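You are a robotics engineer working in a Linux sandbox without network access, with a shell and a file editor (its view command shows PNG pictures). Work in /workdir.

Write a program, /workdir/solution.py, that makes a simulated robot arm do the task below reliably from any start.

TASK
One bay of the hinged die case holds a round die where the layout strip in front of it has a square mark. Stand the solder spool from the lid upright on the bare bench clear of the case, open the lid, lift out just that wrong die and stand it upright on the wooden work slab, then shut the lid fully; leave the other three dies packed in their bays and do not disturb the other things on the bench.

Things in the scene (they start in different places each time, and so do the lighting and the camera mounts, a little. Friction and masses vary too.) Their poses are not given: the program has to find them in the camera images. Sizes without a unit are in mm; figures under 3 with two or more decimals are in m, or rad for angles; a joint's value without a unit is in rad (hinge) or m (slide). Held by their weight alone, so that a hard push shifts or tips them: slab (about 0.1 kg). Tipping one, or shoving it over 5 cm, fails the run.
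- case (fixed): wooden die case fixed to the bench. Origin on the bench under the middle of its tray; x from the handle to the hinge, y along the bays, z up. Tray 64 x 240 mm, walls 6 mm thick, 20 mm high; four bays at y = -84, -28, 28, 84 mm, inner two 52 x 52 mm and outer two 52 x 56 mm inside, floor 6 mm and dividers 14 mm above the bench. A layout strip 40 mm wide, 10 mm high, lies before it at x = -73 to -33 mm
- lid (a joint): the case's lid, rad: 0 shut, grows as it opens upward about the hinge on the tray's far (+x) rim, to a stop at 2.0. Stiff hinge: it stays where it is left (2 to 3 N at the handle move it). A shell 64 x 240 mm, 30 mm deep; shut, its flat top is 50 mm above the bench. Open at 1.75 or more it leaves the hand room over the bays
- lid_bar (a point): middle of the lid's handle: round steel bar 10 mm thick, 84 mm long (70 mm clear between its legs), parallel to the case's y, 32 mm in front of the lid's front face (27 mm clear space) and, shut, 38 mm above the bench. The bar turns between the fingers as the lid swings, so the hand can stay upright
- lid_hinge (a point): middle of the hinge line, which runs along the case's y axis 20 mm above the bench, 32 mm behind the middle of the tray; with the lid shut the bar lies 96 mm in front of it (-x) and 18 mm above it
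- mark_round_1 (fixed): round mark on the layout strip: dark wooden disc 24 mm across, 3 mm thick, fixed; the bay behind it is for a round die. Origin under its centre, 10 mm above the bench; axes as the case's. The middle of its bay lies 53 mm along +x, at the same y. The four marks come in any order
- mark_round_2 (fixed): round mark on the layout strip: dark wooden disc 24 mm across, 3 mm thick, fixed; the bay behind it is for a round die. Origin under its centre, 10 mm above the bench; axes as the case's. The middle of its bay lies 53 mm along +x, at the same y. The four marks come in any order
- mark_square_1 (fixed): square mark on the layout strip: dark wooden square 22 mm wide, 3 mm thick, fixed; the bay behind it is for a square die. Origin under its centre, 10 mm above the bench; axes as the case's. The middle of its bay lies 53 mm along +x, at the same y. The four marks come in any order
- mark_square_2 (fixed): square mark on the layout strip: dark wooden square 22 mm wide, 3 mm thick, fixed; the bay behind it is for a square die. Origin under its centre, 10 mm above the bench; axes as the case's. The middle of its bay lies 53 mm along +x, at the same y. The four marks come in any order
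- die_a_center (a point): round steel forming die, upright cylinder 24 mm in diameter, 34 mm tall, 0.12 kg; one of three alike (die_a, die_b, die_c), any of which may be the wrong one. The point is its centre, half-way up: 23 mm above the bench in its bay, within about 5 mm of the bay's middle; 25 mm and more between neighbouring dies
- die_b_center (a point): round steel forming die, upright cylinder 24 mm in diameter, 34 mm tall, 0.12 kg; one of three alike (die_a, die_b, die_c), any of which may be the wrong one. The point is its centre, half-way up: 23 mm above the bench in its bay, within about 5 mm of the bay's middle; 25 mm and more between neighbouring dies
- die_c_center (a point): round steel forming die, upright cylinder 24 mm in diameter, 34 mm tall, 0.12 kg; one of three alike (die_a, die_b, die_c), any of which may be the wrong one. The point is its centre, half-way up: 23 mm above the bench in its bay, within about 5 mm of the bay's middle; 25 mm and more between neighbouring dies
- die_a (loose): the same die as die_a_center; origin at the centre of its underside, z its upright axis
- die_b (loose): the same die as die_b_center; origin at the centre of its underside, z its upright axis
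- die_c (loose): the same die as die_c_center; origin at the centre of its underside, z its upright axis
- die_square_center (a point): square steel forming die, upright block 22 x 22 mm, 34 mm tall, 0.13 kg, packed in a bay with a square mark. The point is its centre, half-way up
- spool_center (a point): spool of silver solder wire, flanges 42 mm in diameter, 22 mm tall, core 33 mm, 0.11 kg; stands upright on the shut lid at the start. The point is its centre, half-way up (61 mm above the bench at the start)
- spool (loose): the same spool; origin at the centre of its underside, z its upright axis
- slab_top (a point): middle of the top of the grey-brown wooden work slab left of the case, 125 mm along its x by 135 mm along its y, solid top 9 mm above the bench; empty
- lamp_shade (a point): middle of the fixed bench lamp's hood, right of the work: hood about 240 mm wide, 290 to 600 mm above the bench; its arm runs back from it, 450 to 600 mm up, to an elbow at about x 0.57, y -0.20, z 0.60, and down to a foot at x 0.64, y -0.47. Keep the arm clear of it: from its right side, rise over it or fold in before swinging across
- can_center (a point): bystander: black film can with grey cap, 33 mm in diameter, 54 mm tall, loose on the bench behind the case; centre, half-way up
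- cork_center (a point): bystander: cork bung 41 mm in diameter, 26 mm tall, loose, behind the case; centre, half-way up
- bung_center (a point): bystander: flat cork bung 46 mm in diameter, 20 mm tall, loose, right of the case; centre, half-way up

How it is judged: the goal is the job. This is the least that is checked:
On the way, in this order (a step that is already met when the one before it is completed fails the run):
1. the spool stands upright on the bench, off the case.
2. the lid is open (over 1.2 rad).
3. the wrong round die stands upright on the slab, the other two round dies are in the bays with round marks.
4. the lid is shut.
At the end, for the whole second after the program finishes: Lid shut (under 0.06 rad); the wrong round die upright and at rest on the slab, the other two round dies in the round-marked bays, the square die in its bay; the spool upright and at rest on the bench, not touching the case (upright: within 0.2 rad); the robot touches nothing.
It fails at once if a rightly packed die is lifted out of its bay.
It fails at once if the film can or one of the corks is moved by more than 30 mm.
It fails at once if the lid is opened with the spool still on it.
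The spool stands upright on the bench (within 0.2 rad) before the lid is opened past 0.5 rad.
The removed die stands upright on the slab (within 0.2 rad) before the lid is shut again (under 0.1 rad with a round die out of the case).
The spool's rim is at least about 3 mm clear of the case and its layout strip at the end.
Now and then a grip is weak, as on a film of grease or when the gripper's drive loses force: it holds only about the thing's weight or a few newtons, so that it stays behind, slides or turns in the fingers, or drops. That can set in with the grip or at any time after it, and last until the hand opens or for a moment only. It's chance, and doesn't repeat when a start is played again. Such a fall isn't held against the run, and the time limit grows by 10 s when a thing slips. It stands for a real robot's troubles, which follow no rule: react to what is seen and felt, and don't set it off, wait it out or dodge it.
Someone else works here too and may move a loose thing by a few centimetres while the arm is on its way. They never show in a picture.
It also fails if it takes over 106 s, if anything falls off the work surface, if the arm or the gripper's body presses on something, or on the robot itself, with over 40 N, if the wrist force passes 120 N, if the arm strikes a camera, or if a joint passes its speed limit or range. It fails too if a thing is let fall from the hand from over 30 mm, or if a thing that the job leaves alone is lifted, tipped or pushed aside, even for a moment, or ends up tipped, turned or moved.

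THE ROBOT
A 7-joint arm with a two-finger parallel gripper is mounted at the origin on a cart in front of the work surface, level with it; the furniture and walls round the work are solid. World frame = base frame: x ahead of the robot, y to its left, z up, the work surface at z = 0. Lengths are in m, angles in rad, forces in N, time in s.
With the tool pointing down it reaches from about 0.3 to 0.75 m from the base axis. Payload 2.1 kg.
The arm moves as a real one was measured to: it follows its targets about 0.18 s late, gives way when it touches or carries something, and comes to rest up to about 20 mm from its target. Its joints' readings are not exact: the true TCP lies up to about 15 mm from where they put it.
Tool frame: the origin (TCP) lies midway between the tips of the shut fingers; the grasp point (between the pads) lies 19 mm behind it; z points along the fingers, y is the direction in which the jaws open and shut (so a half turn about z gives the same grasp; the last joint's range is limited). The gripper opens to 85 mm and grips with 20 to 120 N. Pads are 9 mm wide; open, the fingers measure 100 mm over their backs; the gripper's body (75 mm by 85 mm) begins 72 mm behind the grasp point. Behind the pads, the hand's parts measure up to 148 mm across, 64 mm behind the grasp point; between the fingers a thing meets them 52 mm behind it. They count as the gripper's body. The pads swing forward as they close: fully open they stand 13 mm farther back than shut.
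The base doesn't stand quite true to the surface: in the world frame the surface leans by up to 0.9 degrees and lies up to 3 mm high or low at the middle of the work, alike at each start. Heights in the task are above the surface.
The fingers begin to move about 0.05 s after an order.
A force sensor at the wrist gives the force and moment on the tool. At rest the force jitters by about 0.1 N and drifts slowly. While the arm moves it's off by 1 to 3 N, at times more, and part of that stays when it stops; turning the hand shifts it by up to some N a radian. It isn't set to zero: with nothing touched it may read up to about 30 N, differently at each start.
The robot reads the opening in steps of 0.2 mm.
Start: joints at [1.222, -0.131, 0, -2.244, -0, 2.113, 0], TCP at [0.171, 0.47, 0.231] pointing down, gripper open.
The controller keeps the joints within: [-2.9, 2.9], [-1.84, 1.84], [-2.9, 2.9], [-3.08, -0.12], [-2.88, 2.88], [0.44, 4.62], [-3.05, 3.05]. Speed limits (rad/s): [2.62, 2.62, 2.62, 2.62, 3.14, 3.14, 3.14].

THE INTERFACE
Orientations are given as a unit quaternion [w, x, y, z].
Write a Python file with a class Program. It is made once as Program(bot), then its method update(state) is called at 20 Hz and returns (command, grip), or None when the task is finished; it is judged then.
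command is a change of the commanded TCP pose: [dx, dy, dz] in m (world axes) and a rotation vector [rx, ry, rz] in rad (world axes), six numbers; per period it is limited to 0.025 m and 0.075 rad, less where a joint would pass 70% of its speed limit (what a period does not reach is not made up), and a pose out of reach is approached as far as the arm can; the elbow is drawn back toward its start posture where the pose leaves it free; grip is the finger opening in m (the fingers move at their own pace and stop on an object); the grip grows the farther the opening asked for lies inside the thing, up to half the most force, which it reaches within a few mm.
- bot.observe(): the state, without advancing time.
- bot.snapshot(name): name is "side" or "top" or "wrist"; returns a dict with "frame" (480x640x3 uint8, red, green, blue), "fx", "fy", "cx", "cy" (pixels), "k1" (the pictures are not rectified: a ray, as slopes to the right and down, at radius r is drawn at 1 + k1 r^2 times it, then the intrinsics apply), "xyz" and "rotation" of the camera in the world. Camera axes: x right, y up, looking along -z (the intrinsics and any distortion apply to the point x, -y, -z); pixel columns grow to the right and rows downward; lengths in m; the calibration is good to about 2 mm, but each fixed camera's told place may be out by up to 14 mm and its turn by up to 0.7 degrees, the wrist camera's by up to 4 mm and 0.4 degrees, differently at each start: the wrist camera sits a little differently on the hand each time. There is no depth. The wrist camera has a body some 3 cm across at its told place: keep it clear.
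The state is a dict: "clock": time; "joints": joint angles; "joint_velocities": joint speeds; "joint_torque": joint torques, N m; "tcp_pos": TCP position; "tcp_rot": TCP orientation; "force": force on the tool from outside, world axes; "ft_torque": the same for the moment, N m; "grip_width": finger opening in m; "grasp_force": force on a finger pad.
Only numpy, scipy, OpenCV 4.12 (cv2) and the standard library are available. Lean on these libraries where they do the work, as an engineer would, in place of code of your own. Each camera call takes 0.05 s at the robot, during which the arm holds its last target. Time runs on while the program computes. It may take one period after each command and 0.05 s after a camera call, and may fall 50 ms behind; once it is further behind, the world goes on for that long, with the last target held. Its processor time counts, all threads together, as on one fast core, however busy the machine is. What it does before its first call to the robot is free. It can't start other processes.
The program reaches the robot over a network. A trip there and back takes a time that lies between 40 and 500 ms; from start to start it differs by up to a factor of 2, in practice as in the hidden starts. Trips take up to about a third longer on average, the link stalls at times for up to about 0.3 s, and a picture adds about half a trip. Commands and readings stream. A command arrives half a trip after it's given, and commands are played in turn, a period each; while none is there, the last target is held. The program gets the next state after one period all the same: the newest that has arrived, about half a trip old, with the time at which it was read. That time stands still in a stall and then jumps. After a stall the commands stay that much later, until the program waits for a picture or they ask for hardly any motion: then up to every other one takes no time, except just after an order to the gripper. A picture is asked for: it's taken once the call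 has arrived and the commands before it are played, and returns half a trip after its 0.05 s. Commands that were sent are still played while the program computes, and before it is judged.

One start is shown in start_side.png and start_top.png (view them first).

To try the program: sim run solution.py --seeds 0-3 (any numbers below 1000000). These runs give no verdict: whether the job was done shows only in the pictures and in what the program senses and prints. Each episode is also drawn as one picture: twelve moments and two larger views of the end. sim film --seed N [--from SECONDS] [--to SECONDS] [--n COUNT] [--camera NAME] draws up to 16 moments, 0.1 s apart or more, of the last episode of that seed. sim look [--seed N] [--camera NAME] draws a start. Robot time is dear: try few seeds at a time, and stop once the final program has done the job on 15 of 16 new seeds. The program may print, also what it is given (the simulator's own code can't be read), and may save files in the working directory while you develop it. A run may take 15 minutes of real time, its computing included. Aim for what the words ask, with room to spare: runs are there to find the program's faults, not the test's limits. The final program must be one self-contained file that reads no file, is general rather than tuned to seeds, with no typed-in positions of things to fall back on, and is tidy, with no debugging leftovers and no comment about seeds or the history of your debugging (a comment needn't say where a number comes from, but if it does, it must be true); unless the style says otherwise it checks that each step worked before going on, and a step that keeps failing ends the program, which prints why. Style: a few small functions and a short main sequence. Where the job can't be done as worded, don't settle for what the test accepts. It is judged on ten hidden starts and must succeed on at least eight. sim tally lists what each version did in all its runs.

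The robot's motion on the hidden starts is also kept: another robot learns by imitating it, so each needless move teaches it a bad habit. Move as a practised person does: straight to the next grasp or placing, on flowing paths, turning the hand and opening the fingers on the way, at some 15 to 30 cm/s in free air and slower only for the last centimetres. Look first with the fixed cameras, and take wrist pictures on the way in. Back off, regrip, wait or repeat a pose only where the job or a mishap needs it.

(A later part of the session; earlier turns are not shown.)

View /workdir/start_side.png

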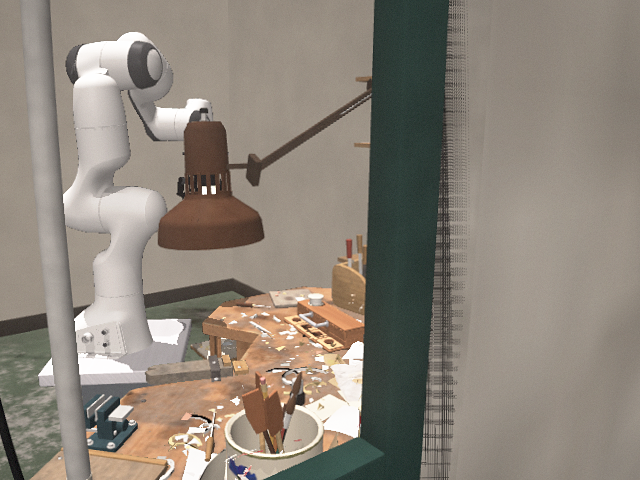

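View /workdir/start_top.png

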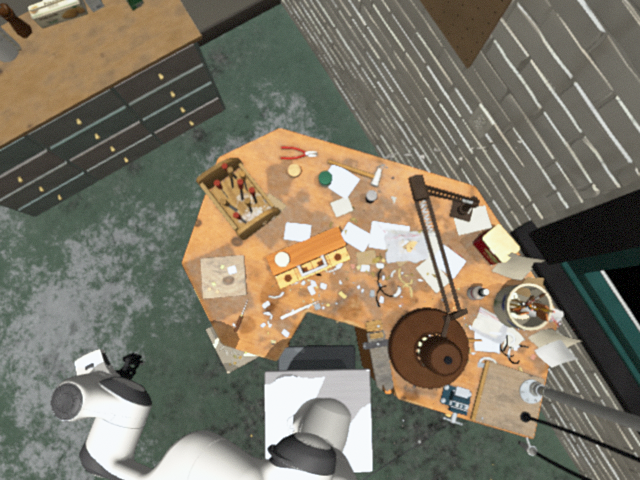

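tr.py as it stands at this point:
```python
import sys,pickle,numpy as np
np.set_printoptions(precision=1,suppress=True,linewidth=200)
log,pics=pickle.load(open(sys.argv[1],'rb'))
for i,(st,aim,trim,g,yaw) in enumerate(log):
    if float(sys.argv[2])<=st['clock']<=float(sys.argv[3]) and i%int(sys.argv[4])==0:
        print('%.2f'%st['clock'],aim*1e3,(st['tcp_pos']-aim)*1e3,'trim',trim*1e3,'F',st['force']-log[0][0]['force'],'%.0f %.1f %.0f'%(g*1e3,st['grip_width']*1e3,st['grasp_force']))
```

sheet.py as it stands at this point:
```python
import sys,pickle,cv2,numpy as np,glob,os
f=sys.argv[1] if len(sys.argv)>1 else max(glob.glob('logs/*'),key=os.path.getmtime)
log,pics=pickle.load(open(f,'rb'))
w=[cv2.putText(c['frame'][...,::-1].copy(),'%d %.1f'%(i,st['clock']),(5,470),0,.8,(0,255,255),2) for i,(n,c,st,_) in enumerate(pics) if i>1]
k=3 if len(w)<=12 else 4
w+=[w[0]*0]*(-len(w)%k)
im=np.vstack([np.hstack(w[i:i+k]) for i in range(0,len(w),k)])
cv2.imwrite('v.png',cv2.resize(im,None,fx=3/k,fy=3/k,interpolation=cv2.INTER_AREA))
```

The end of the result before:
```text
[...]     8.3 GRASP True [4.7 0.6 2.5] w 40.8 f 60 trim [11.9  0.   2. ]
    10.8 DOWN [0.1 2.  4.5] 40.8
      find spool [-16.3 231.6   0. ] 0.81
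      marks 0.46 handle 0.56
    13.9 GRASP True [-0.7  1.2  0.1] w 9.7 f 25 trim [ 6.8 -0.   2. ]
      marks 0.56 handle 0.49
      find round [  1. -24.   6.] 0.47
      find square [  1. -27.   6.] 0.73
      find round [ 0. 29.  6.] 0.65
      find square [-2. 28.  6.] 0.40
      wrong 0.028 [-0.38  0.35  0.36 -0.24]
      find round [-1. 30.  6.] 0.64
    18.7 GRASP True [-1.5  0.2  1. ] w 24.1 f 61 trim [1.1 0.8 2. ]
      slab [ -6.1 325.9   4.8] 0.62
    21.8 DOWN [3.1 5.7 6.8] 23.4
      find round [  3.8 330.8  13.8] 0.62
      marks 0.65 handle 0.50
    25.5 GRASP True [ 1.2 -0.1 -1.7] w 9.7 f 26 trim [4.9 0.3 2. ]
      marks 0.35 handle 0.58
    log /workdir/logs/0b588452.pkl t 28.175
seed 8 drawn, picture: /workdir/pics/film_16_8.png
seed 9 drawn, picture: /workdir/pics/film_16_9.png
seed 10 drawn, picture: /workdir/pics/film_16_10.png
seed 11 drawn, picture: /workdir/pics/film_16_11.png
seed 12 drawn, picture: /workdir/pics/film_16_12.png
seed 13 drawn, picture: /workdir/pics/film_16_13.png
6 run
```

```bash
cd /workdir; python3 tr.py logs/0b588452.pkl 3.8 9 1 | head -100; python3 tr.py logs/0b588452.pkl 18.4 22.3 2;  python3 tr.py logs/0b2b5334.pkl 4 5.5 1; python3 sheet.py logs/0b588452.pkl; sim tally
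```

View /workdir/v.png

```text
3.83 [549.2 -48.9  74.3] [ 7.8 10.  48. ] trim [ 7. -0.  2.] F [ 0.3 -0.6  1. ] 68 68.1 0
3.88 [549.2 -48.9  71.3] [ 6.8  6.7 46.2] trim [ 7. -0.  2.] F [ 0.1 -0.9 -0.1] 68 68.1 0
3.92 [549.2 -48.9  68.3] [ 5.7  3.5 43.3] trim [ 6.7 -0.   2. ] F [-0.3 -1.2  0.6] 68 68.1 0
3.98 [549.2 -48.9  65.3] [ 4.7  0.9 39.4] trim [ 6.4 -0.1  2. ] F [ 0.  -1.9  1.2] 68 68.1 0
4.03 [549.2 -48.9  62.3] [ 3.9 -0.9 34.9] trim [6. 0. 2.] F [-0.4 -2.2 -0.1] 68 68.1 0
4.08 [549.2 -48.9  59.4] [ 3.1 -1.9 30.3] trim [5.7 0.2 2. ] F [-0.5 -1.5 -1. ] 68 68.1 0
4.12 [549.2 -48.9  59.4] [ 2.5 -2.4 23.3] trim [5.3 0.5 2. ] F [ 0.4 -1.1 -0.8] 68 68.1 0
4.17 [549.2 -48.9  59.4] [ 2.1 -2.3 17.3] trim [5.  0.7 2. ] F [ 0.6 -0.7 -1.6] 68 68.1 0
4.22 [549.2 -48.9  59.4] [ 2.  -2.  12.9] trim [5.  0.7 2. ] F [-0.  -0.4 -1.3] 33 68.1 0
4.28 [549.2 -48.9  59.4] [ 1.9 -1.3  8. ] trim [5.  0.7 2. ] F [-0.4 -1.2 -0.5] 33 68.1 0
4.32 [549.2 -48.9  59.4] [ 1.9 -0.8  5.2] trim [5.  0.7 2. ] F [ 0.3 -0.3 -0.3] 33 68.1 0
4.38 [549.2 -48.9  59.4] [ 1.9 -0.1  2.4] trim [5.  0.7 2. ] F [ 0.2 -0.9 -0.6] 33 67.4 0
4.42 [549.2 -48.9  59.4] [1.9 0.4 1.1] trim [5.  0.7 2. ] F [ 0.4 -1.3 -0.3] 33 62.0 0
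4.47 [549.2 -48.9  59.4] [1.9 0.9 0.3] trim [5.  0.7 2. ] F [ 0.2 -1.2 -0.5] 33 54.5 0
4.53 [549.2 -48.9  59.4] [2.  1.3 0. ] trim [5.  0.7 2. ] F [-0.9 -1.4  1.1] 33 45.8 1
4.58 [549.2 -48.9  59.4] [ 2.2  1.4 -0.1] trim [5.  0.7 2. ] F [-3.3 -1.5 13.6] 33 39.0 44
4.62 [549.2 -48.8  62.2] [ 2.7  1.5 -1.9] trim [5.  0.7 2. ] F [ 0.6 -0.7 -0.4] 33 37.4 60
4.67 [549.1 -48.3  66.2] [ 2.8  1.1 -6.2] trim [5.  0.7 2. ] F [-0.3 -1.1  3.8] 33 37.2 60
4.72 [548.5 -46.9  71. ] [  3.4  -0.3 -11. ] trim [5.  0.7 2. ] F [-0.9 -1.7  3.7] 33 37.2 60
4.78 [547.3 -43.6  75.4] [  4.6  -3.6 -15.6] trim [5.  0.7 2. ] F [-0.2 -1.4  1.8] 33 37.2 60
4.82 [544.9 -37.4  78.5] [  7.   -9.8 -18.8] trim [5.  0.7 2. ] F [-0.2 -1.8  3.2] 33 37.2 60
4.88 [541.  -27.3  79.1] [ 10.9 -19.8 -19.5] trim [5.  0.7 2. ] F [-0.2 -0.9 -0.3] 33 40.2 11
4.92 [536.7 -16.1  78.9] [ 15.3 -30.7 -19.2] trim [5.  0.7 2. ] F [-0. -1. -1.] 33 40.5 10
4.97 [532.3  -5.   78.7] [ 20.  -41.4 -18.4] trim [5.  0.7 2. ] F [-0.3 -1.5 -1.1] 33 40.7 9
5.03 [528.    6.2  78.5] [ 25.2 -51.5 -16.5] trim [5.3 0.6 2. ] F [-0.1 -2.  -1. ] 33 40.7 7
5.08 [523.6  17.4  78.3] [ 30.7 -60.3 -13.9] trim [5.6 0.5 2. ] F [ 0.7 -2.9 -0.4] 33 40.5 4
5.12 [519.3  28.6  78.1] [ 35.5 -67.1 -11. ] trim [5.8 0.5 2. ] F [ 1.1 -2.7 -0.1] 33 40.1 4
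5.17 [514.9  39.8  77.9] [ 39.1 -71.6  -8.4] trim [6.  0.4 2. ] F [ 2.1 -1.8  1.1] 33 39.4 7
5.22 [510.6  51.   77.7] [ 41.8 -75.5  -6.5] trim [6.1 0.3 2. ] F [ 0.9 -1.3  0.7] 33 38.3 8
5.28 [510.6  51.   72.8] [ 37.9 -62.7   0. ] trim [6.3 0.3 2. ] F [ 1.  -0.5  0.5] 68 33.1 0
5.33 [510.6  51.   72.8] [ 33.6 -50.5   0.9] trim [6.4 0.2 2. ] F [ 1.3 -1.7  0.4] 68 33.1 0
5.38 [510.6  51.   72.8] [ 28.7 -37.5   1.3] trim [6.5 0.2 2. ] F [ 0.8 -1.9  0.1] 68 33.1 0
5.42 [510.6  51.   75.6] [ 23.4 -24.5  -1.4] trim [6.5 0.2 2. ] F [-0.4 -0.7 -0.2] 68 33.5 0
5.47 [510.6  51.   80.1] [ 18.2 -11.9  -6. ] trim [6.5 0.2 2. ] F [-0.7  1.7 -0. ] 68 40.2 0
5.53 [510.6  51.   86.3] [ 14.   -1.3 -12.9] trim [6.5 0.2 2. ] F [-0.2  0.7  0.6] 68 47.7 0
5.58 [510.6  51.   94.3] [ 10.8   6.  -21.9] trim [6.5 0.2 2. ] F [0.3 1.3 0.4] 68 55.2 0
5.62 [510.6  51.  104.1] [  8.6   9.8 -32.8] trim [6.5 0.2 2. ] F [-0.7  1.2 -0.1] 68 62.6 0
5.67 [510.6  51.  115.6] [  7.4  10.7 -44.8] trim [6.5 0.2 2. ] F [-0.1  0.2 -0.9] 68 67.6 0
5.72 [511.5  49.4 127. ] [  6.2  11.5 -55.9] trim [6.5 0.2 2. ] F [ 0.2 -0.5 -1.2] 68 68.1 0
5.78 [515.2  43.5 134. ] [  3.6  16.1 -61.1] trim [6.5 0.2 2. ] F [ 0.5 -0.6 -1.9] 68 68.1 0
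5.83 [521.7  33.  135.8] [ -1.5  25.1 -59.5] trim [6.5 0.2 2. ] F [ 0.7 -0.3 -1.1] 68 68.1 0
5.88 [528.7  21.6 135.8] [ -8.1  35.2 -54.4] trim [6.5 0.2 2. ] F [ 0.3 -0.8 -0.9] 68 68.1 0
5.92 [534.8  11.8 135.8] [-14.4  44.  -47.4] trim [6.5 0.2 2. ] F [ 0.1 -0.6 -1. ] 68 68.1 0
5.97 [539.8   3.7 135.8] [-19.7  51.5 -40. ] trim [6.5 0.2 2. ] F [ 0.4 -0.1 -0.3] 68 68.1 0
6.03 [543.8  -2.8 135.8] [-23.1  56.3 -28.1] trim [6.5 0.2 2. ] F [-0.4  0.4  0.6] 68 68.1 0
6.08 [546.8  -7.6 135.8] [-23.9  57.8 -17.8] trim [6.6 0.1 2. ] F [-0.2  1.   0.7] 68 68.1 0
6.12 [548.6 -10.6 135.8] [-22.1  55.1  -9. ] trim [6.7 0.1 2. ] F [0.1 0.7 1. ] 68 68.1 0
6.17 [549.5 -12.5 134. ] [-19.4  50.5  -1.6] trim [6.7 0.1 2. ] F [0.7 1.1 1.6] 68 68.1 0
6.58 [551.1 -15.6 131.1] [-0.9  5.1  4.8] trim [6.7 0.1 2. ] F [ 0.6 -1.1 -0.3] 68 68.1 0
6.62 [553.2 -19.9 127.1] [-2.9  9.7  8. ] trim [6.7 0.1 2. ] F [ 0.3 -0.5 -0.4] 68 68.1 0
6.67 [555.8 -25.  122.3] [-5.3 15.2 12. ] trim [6.7 0.1 2. ] F [ 0.2 -0.8 -0.4] 68 68.1 0
6.72 [558.4 -30.2 117.5] [-7.8 20.6 16.5] trim [6.7 0.1 2. ] F [ 0.2 -1.1 -0.2] 68 68.1 0
6.77 [560.7 -34.9 112.5] [-10.   25.3  21.3] trim [6.7 0.1 2. ] F [ 0.  -0.9  0.1] 68 68.1 0
6.78 [562.5 -38.6 107. ] [-11.8  28.9  26.8] trim [6.7 0.1 2. ] F [ 0.2 -0.9  0. ] 68 68.1 0
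6.78 [563.8 -41.2 100.8] [-13.1  31.6  32.9] trim [6.7 0.1 2. ] F [ 0.2 -0.9  0. ] 68 68.1 0
6.78 [564.6 -42.8  94.2] [-13.9  33.1  39.6] trim [6.7 0.1 2. ] F [ 0.2 -0.9  0. ] 68 68.1 0
6.97 [564.9 -43.3  86.9] [-12.9  27.   41.4] trim [6.7 0.1 2. ] F [-0.6 -0.9 -0.4] 68 68.1 0
7.02 [564.9 -43.3  79.9] [-12.4  22.9  45.5] trim [6.7 0.1 2. ] F [ 1.1 -1.8 -0.4] 68 68.1 0
7.08 [564.9 -43.3  74.9] [-11.7  18.6  47.2] trim [6.7 0.1 2. ] F [ 0.  -1.5 -0.1] 68 68.1 0
7.12 [564.9 -43.3  71.9] [-10.8  15.3  47.5] trim [6.7 0.1 2. ] F [-0.2 -0.6  0.2] 68 68.1 0
7.17 [564.9 -43.3  68.9] [-9.5 12.1 47.6] trim [6.7 0.1 2. ] F [-0.2 -0.6  1.1] 68 68.1 0
7.22 [564.9 -43.3  65.9] [-8.   8.8 47. ] trim [ 7.4 -0.3  2. ] F [ 0.1 -0.3  0.7] 68 68.1 0
7.28 [564.9 -43.3  62.9] [-6.6  5.5 45.7] trim [ 8.1 -0.7  2. ] F [ 0.2 -0.8  0.5] 68 68.1 0
7.33 [564.9 -43.3  60.4] [-5.5  2.6 42.9] trim [ 8.8 -0.9  2. ] F [ 0.3 -1.6  0.4] 68 68.1 0
7.38 [564.9 -43.3  60.4] [-4.7  0.6 36.7] trim [ 9.4 -0.9  2. ] F [ 0.2 -2.2  1. ] 68 68.1 0
7.42 [564.9 -43.3  60.4] [-4.1 -0.7 30. ] trim [ 9.8 -0.8  2. ] F [ 0.1 -1.5  0.7] 68 68.1 0
7.47 [564.9 -43.3  60.4] [-3.8 -1.3 23.3] trim [10.3 -0.6  2. ] F [ 0.2 -1.4  0.7] 68 68.1 0
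7.53 [564.9 -43.3  60.4] [-3.7 -1.4 17.2] trim [10.7 -0.4  2. ] F [ 0.5 -1.3  0.7] 68 68.1 0
7.58 [564.9 -43.3  60.4] [-3.6 -1.2 11.9] trim [11.1 -0.2  2. ] F [-0.1 -1.2 -0.6] 68 68.1 0
7.62 [564.9 -43.3  60.4] [-3.5 -0.9  7.5] trim [11.5 -0.1  2. ] F [-0.3 -0.9 -0.2] 68 68.1 0
7.67 [564.9 -43.3  60.4] [-3.2 -0.6  4. ] trim [11.9  0.   2. ] F [ 0.4 -0.6 -0.5] 68 68.1 0
7.72 [564.9 -43.3  60.4] [-2.9 -0.5  1.8] trim [11.9  0.   2. ] F [ 0.4 -0.6 -0.3] 33 68.1 0
7.78 [564.9 -43.3  60.4] [-2.3 -0.4 -0.1] trim [11.9  0.   2. ] F [ 0.7 -0.9 -0.2] 33 68.1 0
7.83 [564.9 -43.3  60.4] [-1.7 -0.4 -0.8] trim [11.9  0.   2. ] F [ 0.4 -0.6 -0.3] 33 68.1 0
7.88 [564.9 -43.3  60.4] [-0.9 -0.4 -0.9] trim [11.9  0.   2. ] F [ 0.2 -0.5 -0. ] 33 68.1 0
7.92 [564.9 -43.3  60.4] [ 0.1 -0.3 -0.4] trim [11.9  0.   2. ] F [ 0.5 -0.8 -0.1] 33 68.1 0
7.97 [564.9 -43.3  60.4] [ 1.  -0.2  0.2] trim [11.9  0.   2. ] F [ 0.2 -1.1  0.1] 33 68.1 0
8.03 [564.9 -43.3  60.4] [1.9 0.  0.8] trim [11.9  0.   2. ] F [ 0.4 -0.8 -0. ] 33 63.3 0
8.07 [564.9 -43.3  60.4] [2.6 0.2 1.2] trim [11.9  0.   2. ] F [ 0.2 -1.  -0.1] 33 55.8 0
8.12 [564.9 -43.3  60.4] [3.1 0.4 1.5] trim [11.9  0.   2. ] F [-1.1 -0.9 -0.3] 33 48.3 0
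8.18 [564.9 -43.3  60.4] [3.2 0.5 1.6] trim [11.9  0.   2. ] F [ 0.  -1.   4.4] 33 40.9 8
8.22 [564.9 -43.3  60.4] [4.3 0.5 2.5] trim [11.9  0.   2. ] F [ 0.1 -0.9 -0.4] 33 37.4 60
8.28 [564.9 -43.3  63.1] [ 4.7  0.5 -0.2] trim [11.9  0.   2. ] F [ 0.3 -0.7 -1. ] 33 37.0 60
8.32 [564.7 -42.8  67.2] [ 4.8  0.1 -4.4] trim [11.9  0.   2. ] F [-0.  -0.9  0.8] 33 37.0 60
8.38 [564.2 -41.3  71.9] [ 5.3 -1.4 -9.2] trim [11.9  0.   2. ] F [-0.2 -0.9  1.8] 33 37.0 60
8.42 [563.  -38.   76.4] [  6.6  -4.7 -13.7] trim [11.9  0.   2. ] F [-0.4 -1.   2. ] 33 37.0 60
8.47 [560.6 -31.8  79.4] [  9.  -10.9 -16.7] trim [11.9  0.   2. ] F [-0.3 -1.   2.1] 33 37.0 60
8.53 [556.7 -21.7  79.9] [ 12.9 -20.9 -17.3] trim [11.9  0.   2. ] F [-0.3 -1.2  2. ] 33 37.0 60
8.57 [552.4 -10.5  79.7] [ 17.3 -32.1 -17. ] trim [11.9  0.   2. ] F [-0.3 -1.   1.8] 33 37.0 60
8.62 [548.    0.6  79.5] [ 21.8 -43.2 -16.7] trim [11.9  0.   2. ] F [ 0.1 -1.   0.3] 33 37.0 60
8.68 [543.7  11.8  79.3] [ 26.4 -54.1 -16.4] trim [11.2  0.   2. ] F [ 0.4 -1.1 -1.2] 33 37.0 60
8.72 [539.3  23.   79.1] [ 31.3 -64.8 -15.8] trim [10.6  0.   2. ] F [ 0.2 -1.3 -1.1] 33 37.0 60
8.78 [535.   34.2  78.9] [ 36.4 -74.9 -14.9] trim [10.  0.  2.] F [ 0.3 -1.3 -1.5] 33 37.0 60
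8.82 [530.7  45.4  78.7] [ 41.5 -84.  -13.6] trim [9.6 0.  2. ] F [-0.  -1.7 -1.8] 33 37.0 60
8.88 [526.3  56.6  78.4] [ 46.3 -91.4 -11.7] trim [9.2 0.  2. ] F [ 0.1 -2.5 -1.4] 33 37.0 60
8.93 [522.   67.8  78.2] [ 50.8 -96.6  -9.7] trim [8.9 0.  2. ] F [-0.5 -2.1 -1.5] 33 37.0 60
8.97 [517.1  78.6  78. ] [  55.4 -100.9   -8.1] trim [8.6 0.  2. ] F [-0.9 -2.4 -1.5] 33 37.0 60
18.42 [529.2  -6.1  30.6] [-1.6 -1.5  4.7] trim [1.1 0.8 2. ] F [ 1.5  1.7 -0.8] 16 40.1 0
18.52 [529.2  -6.1  30.6] [-1.9 -0.5  0.8] trim [1.1 0.8 2. ] F [ 0.9  0.8 -1.2] 16 32.8 0
18.62 [529.2  -6.1  30.6] [-1.6  0.1  0.8] trim [1.1 0.8 2. ] F [ 0.9  1.2 -0.2] 16 20.2 61
18.72 [529.2  -5.9  37.8] [-1.5 -0.  -6.4] trim [1.1 0.8 2. ] F [ 0.7  1.1 -1.2] 16 20.2 61
18.82 [529.2  -5.5  52. ] [ -1.5  -0.4 -20.7] trim [1.1 0.8 2. ] F [ 0.8  1.1 -1. ] 16 20.2 61
18.92 [529.1  -5.   73.3] [ -1.5  -0.9 -41.9] trim [1.1 0.8 2. ] F [ 1.   1.  -0.9] 16 20.2 61
19.02 [526.4   3.6  88.5] [  1.8  -9.2 -56.1] trim [1.1 0.8 2. ] F [ 0.8  0.7 -2. ] 16 20.2 61
19.12 [519.5  24.7  89.8] [ 10.6 -29.4 -51.1] trim [1.1 0.8 2. ] F [ 1.   1.5 -2.5] 16 20.2 61
19.22 [512.   47.4  89.2] [ 18.9 -50.  -36.2] trim [2.  0.7 2. ] F [ 1.9 -0.2 -1.4] 16 20.2 61
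19.31 [504.4  70.2  88.6] [ 26.5 -66.6 -18.7] trim [3.4 0.5 2. ] F [ 0.9 -0.7  1.2] 16 20.2 61
19.41 [496.9  92.9  87. ] [ 33.2 -74.5  -2.9] trim [4.4 0.4 2. ] F [1.2 0.9 0.5] 16 20.2 61
19.52 [489.4 115.5  84.1] [ 35.9 -72.4   5.7] trim [5.1 0.3 2. ] F [ 0.2 -0.3  0.3] 16 20.2 61
19.62 [481.9 138.1  81.1] [ 34.7 -68.4   7.1] trim [5.6 0.2 2. ] F [ 1.2  1.9 -0.5] 16 20.2 61
19.72 [474.5 160.7  78. ] [ 32.3 -65.2   6.3] trim [6.  0.1 2. ] F [ 0.5  0.5 -1.4] 16 20.2 61
19.82 [467.  183.3  75. ] [ 30.3 -64.1   6.1] trim [6.3 0.1 2. ] F [ 0.6  1.6 -1.2] 16 20.2 61
19.92 [459.5 205.9  72. ] [ 29.5 -64.4   6.8] trim [6.5 0.1 2. ] F [-0.2  1.3 -0.9] 16 20.2 61
20.02 [452.  228.5  68.9] [ 28.9 -65.2   8.3] trim [6.6 0.1 2. ] F [ 0.4  2.2 -1.1] 16 20.2 61
20.12 [444.5 251.1  65.9] [ 27.9 -66.   10.3] trim [6.7 0.  2. ] F [-1.1  0.6 -1.4] 16 20.2 61
20.22 [437.7 271.6  63.1] [ 26.1 -64.4  11.9] trim [6.8 0.  2. ] F [ 0.4  1.1 -0.1] 16 20.2 61
20.32 [433.4 284.8  61.3] [ 21.  -55.8  11.3] trim [6.9 0.  2. ] F [ 0.2  0.8 -1.8] 16 20.2 61
20.42 [432.1 288.8  60.8] [ 12.  -38.8   8.4] trim [6.9 0.  2. ] F [ 0.6 -1.  -1.7] 16 20.2 61
20.71 [427.9 283.   59.5] [-1.8  8.7  2.3] trim [6.9 0.  2. ] F [ 0.6  1.6 -1.1] 16 19.4 63
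20.81 [421.8 274.3  55.5] [ 4.9 18.7  5.6] trim [6.9 0.  2. ] F [ 1.2  1.  -1.5] 16 19.4 63
20.91 [419.5 271.2  51.8] [ 7.9 21.2  9.2] trim [6.9 0.  2. ] F [ 0.8  1.3 -0.9] 16 19.4 63
21.01 [418.4 269.5  48.4] [ 9.7 20.7 11.9] trim [6.9 0.  2. ] F [ 1.3  1.4 -0.8] 16 19.4 63
21.11 [417.6 268.4  44.6] [ 9.5 17.4 12.4] trim [6.9 0.  2. ] F [ 1.2  1.2 -0.4] 16 19.4 63
21.21 [417.3 267.9  41.3] [ 7.5 13.1 11.1] trim [6.9 0.  2. ] F [ 1.7  1.3 -1.4] 16 19.4 63
21.31 [417.3 267.9  37.8] [ 5.2  9.6 10.8] trim [6.9 0.  2. ] F [ 1.1  1.3 -1.4] 16 19.4 63
21.40 [417.3 267.9  34.3] [ 3.7  7.5 11.8] trim [6.9 0.  2. ] F [ 0.6  0.7 -0.9] 16 19.4 63
21.50 [417.3 267.9  30.8] [ 2.8  6.1 13.1] trim [6.9 0.  2. ] F [ 0.8  0.8 -1. ] 16 19.4 63
21.51 [417.3 267.9  27.3] [ 2.8  6.  16.5] trim [6.9 0.  2. ] F [ 0.9  0.8 -1.3] 16 19.4 63
21.51 [417.3 267.9  23.8] [ 2.8  6.  20. ] trim [6.9 0.  2. ] F [ 0.9  0.8 -1.3] 16 19.4 63
21.80 [417.3 267.9  37.9] [3.1 5.7 0. ] trim [6.9 0.  2. ] F [0.1 0.8 3. ] 45 19.4 63
21.91 [417.3 267.9  37.9] [3.2 5.7 0. ] trim [6.9 0.  2. ] F [0.4 0.8 2.2] 45 19.4 63
4.04 [512.  -84.2  58.7] [-4.6  3.1 34.8] trim [ 7.7 -0.9  2. ] F [ 0.7 -0.  -0.1] 68 68.1 0
4.09 [512.  -84.2  55.8] [-3.8  2.5 29.6] trim [ 8.2 -1.1  2. ] F [ 0.5 -1.5 -0.7] 68 68.1 0
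4.14 [512.  -84.2  55.8] [-3.6  2.  22.2] trim [ 8.6 -1.2  2. ] F [-0.6 -0.5 -2. ] 68 68.1 0
4.19 [512.  -84.2  55.8] [-3.7  1.7 15.7] trim [ 9.1 -1.4  2. ] F [-0.5 -0.1 -1.7] 68 68.1 0
4.23 [512.  -84.2  55.8] [-3.7  1.4 11.3] trim [ 9.6 -1.5  2. ] F [ 0.1  0.5 -1.2] 68 68.1 0
4.29 [512.  -84.2  55.8] [-3.6  1.2  6.4] trim [10.  -1.5  2. ] F [-0.   0.3 -1.4] 68 68.1 0
4.34 [512.  -84.2  55.8] [-3.4  0.9  3.2] trim [10.4 -1.6  2. ] F [ 0.2 -0.  -0.8] 68 68.1 0
4.38 [512.  -84.2  55.8] [-3.1  0.5  1.4] trim [10.8 -1.6  2. ] F [ 0.3 -0.1 -0.5] 68 68.1 0
4.43 [512.  -84.2  55.8] [-2.7  0.1  0.1] trim [10.8 -1.6  2. ] F [ 0.3  0.3 -0.7] 33 68.1 0
4.49 [512.  -84.2  55.8] [-2.1 -0.1 -0.4] trim [10.8 -1.6  2. ] F [ 0.2 -0.2 -0.5] 33 68.1 0
4.54 [512.  -84.2  55.8] [-1.3 -0.2 -0.2] trim [10.8 -1.6  2. ] F [-0.1  0.3 -0.1] 33 68.1 0
4.59 [512.  -84.2  55.8] [-0.3 -0.3  0.1] trim [10.8 -1.6  2. ] F [-0.  -0.2  0. ] 33 67.4 0
4.63 [512.  -84.2  55.8] [ 0.5 -0.3  0.5] trim [10.8 -1.6  2. ] F [-0.2 -0.1  0. ] 33 62.0 0
4.69 [512.  -84.2  55.8] [ 1.5 -0.2  0.8] trim [10.8 -1.6  2. ] F [-0.2 -0.2 -0.3] 33 53.4 0
4.73 [512.  -84.2  55.8] [ 1.9 -0.1  0.9] trim [10.8 -1.6  2. ] F [ 0.2 -0.4  0.2] 33 47.1 0
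4.79 [512.  -84.2  55.8] [2.5 0.  1.1] trim [10.8 -1.6  2. ] F [-5.2  0.3 13.3] 33 39.0 47
4.83 [512.  -84.1  58.6] [ 3.6 -0.1 -0.8] trim [10.8 -1.6  2. ] F [ 0.1 -0.2  0.2] 33 37.5 75
4.88 [512.  -83.7  62.6] [ 4.1 -0.4 -4.8] trim [10.8 -1.6  2. ] F [ 0.3 -0.3 -0.4] 33 37.0 80
4.94 [512.  -82.1  67.4] [ 4.4 -1.9 -9.6] trim [10.8 -1.6  2. ] F [-1.1 -0.5  3.9] 33 36.9 80
4.99 [511.8 -78.6  71.9] [  4.8  -5.3 -14.2] trim [10.8 -1.6  2. ] F [-1.4 -0.7  4.1] 33 36.9 80
5.04 [511.4 -72.   75. ] [  5.5 -11.9 -17.2] trim [10.8 -1.6  2. ] F [-1.5 -0.5  3.8] 33 36.9 80
5.09 [510.7 -61.2  75.5] [  6.6 -22.7 -17.7] trim [10.8 -1.6  2. ] F [-1.2 -0.1  1.2] 33 36.9 80
5.14 [510.  -49.2  75.4] [  7.7 -34.7 -17.4] trim [10.8 -1.6  2. ] F [-0.3 -0.1 -0.9] 33 36.9 80
5.19 [509.3 -37.3  75.2] [  9.  -46.4 -16.9] trim [10.8 -1.6  2. ] F [ 0.1 -0.3 -1.3] 33 36.9 80
5.24 [508.5 -25.3  75.1] [ 10.6 -57.5 -15.8] trim [10.2 -1.3  2. ] F [ 0.3 -1.1 -1.3] 33 36.9 80
5.29 [507.8 -13.3  74.9] [ 12.2 -67.1 -14.1] trim [ 9.8 -1.1  2. ] F [ 0.1 -1.8 -1.2] 33 36.9 80
5.34 [507.1  -1.3  74.8] [ 13.9 -74.4 -12. ] trim [ 9.3 -1.   2. ] F [-0.2 -1.4 -0.8] 33 36.9 80
5.39 [506.4  10.6  74.6] [ 15.8 -79.2  -9.7] trim [ 9.  -0.8  2. ] F [-0.2 -0.8 -0.5] 33 36.9 80
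5.44 [505.6  22.6  74.5] [ 17.8 -81.7  -7.6] trim [ 8.7 -0.7  2. ] F [ 0.1 -0.6 -0.4] 33 36.9 80
5.49 [504.9  34.6  74.3] [ 19.7 -82.4  -6. ] trim [ 8.4 -0.6  2. ] F [ 1.  -0.9 -1.2] 33 36.9 80
version 1, probe0.py: 2 runs, on seeds 0-1; peak wrist force 0 N, highest fall 0 mm, largest shift of a thing to be left alone 0 mm
version 2, probe1.py: 2 runs, on seeds 2-3; peak wrist force 1 N, highest fall 0 mm, largest shift of a thing to be left alone 0 mm
version 3, dev.py: 1 runs, on seeds 4; peak wrist force 14 N, highest fall 0 mm, largest shift of a thing to be left alone 0 mm
version 4, dev.py: 1 runs, on seeds 4; peak wrist force 20 N, highest fall 0 mm, largest shift of a thing to be left alone 0 mm
version 5, dev.py: 4 runs, on seeds 5-8; peak wrist force 16 N, highest fall 0 mm, largest shift of a thing to be left alone 0 mm
version 6, dev.py: 6 runs, on seeds 8-13; peak wrist force 17 N, highest fall 1 mm, largest shift of a thing to be left alone 0 mm
The program as it stands hasn't run.
```

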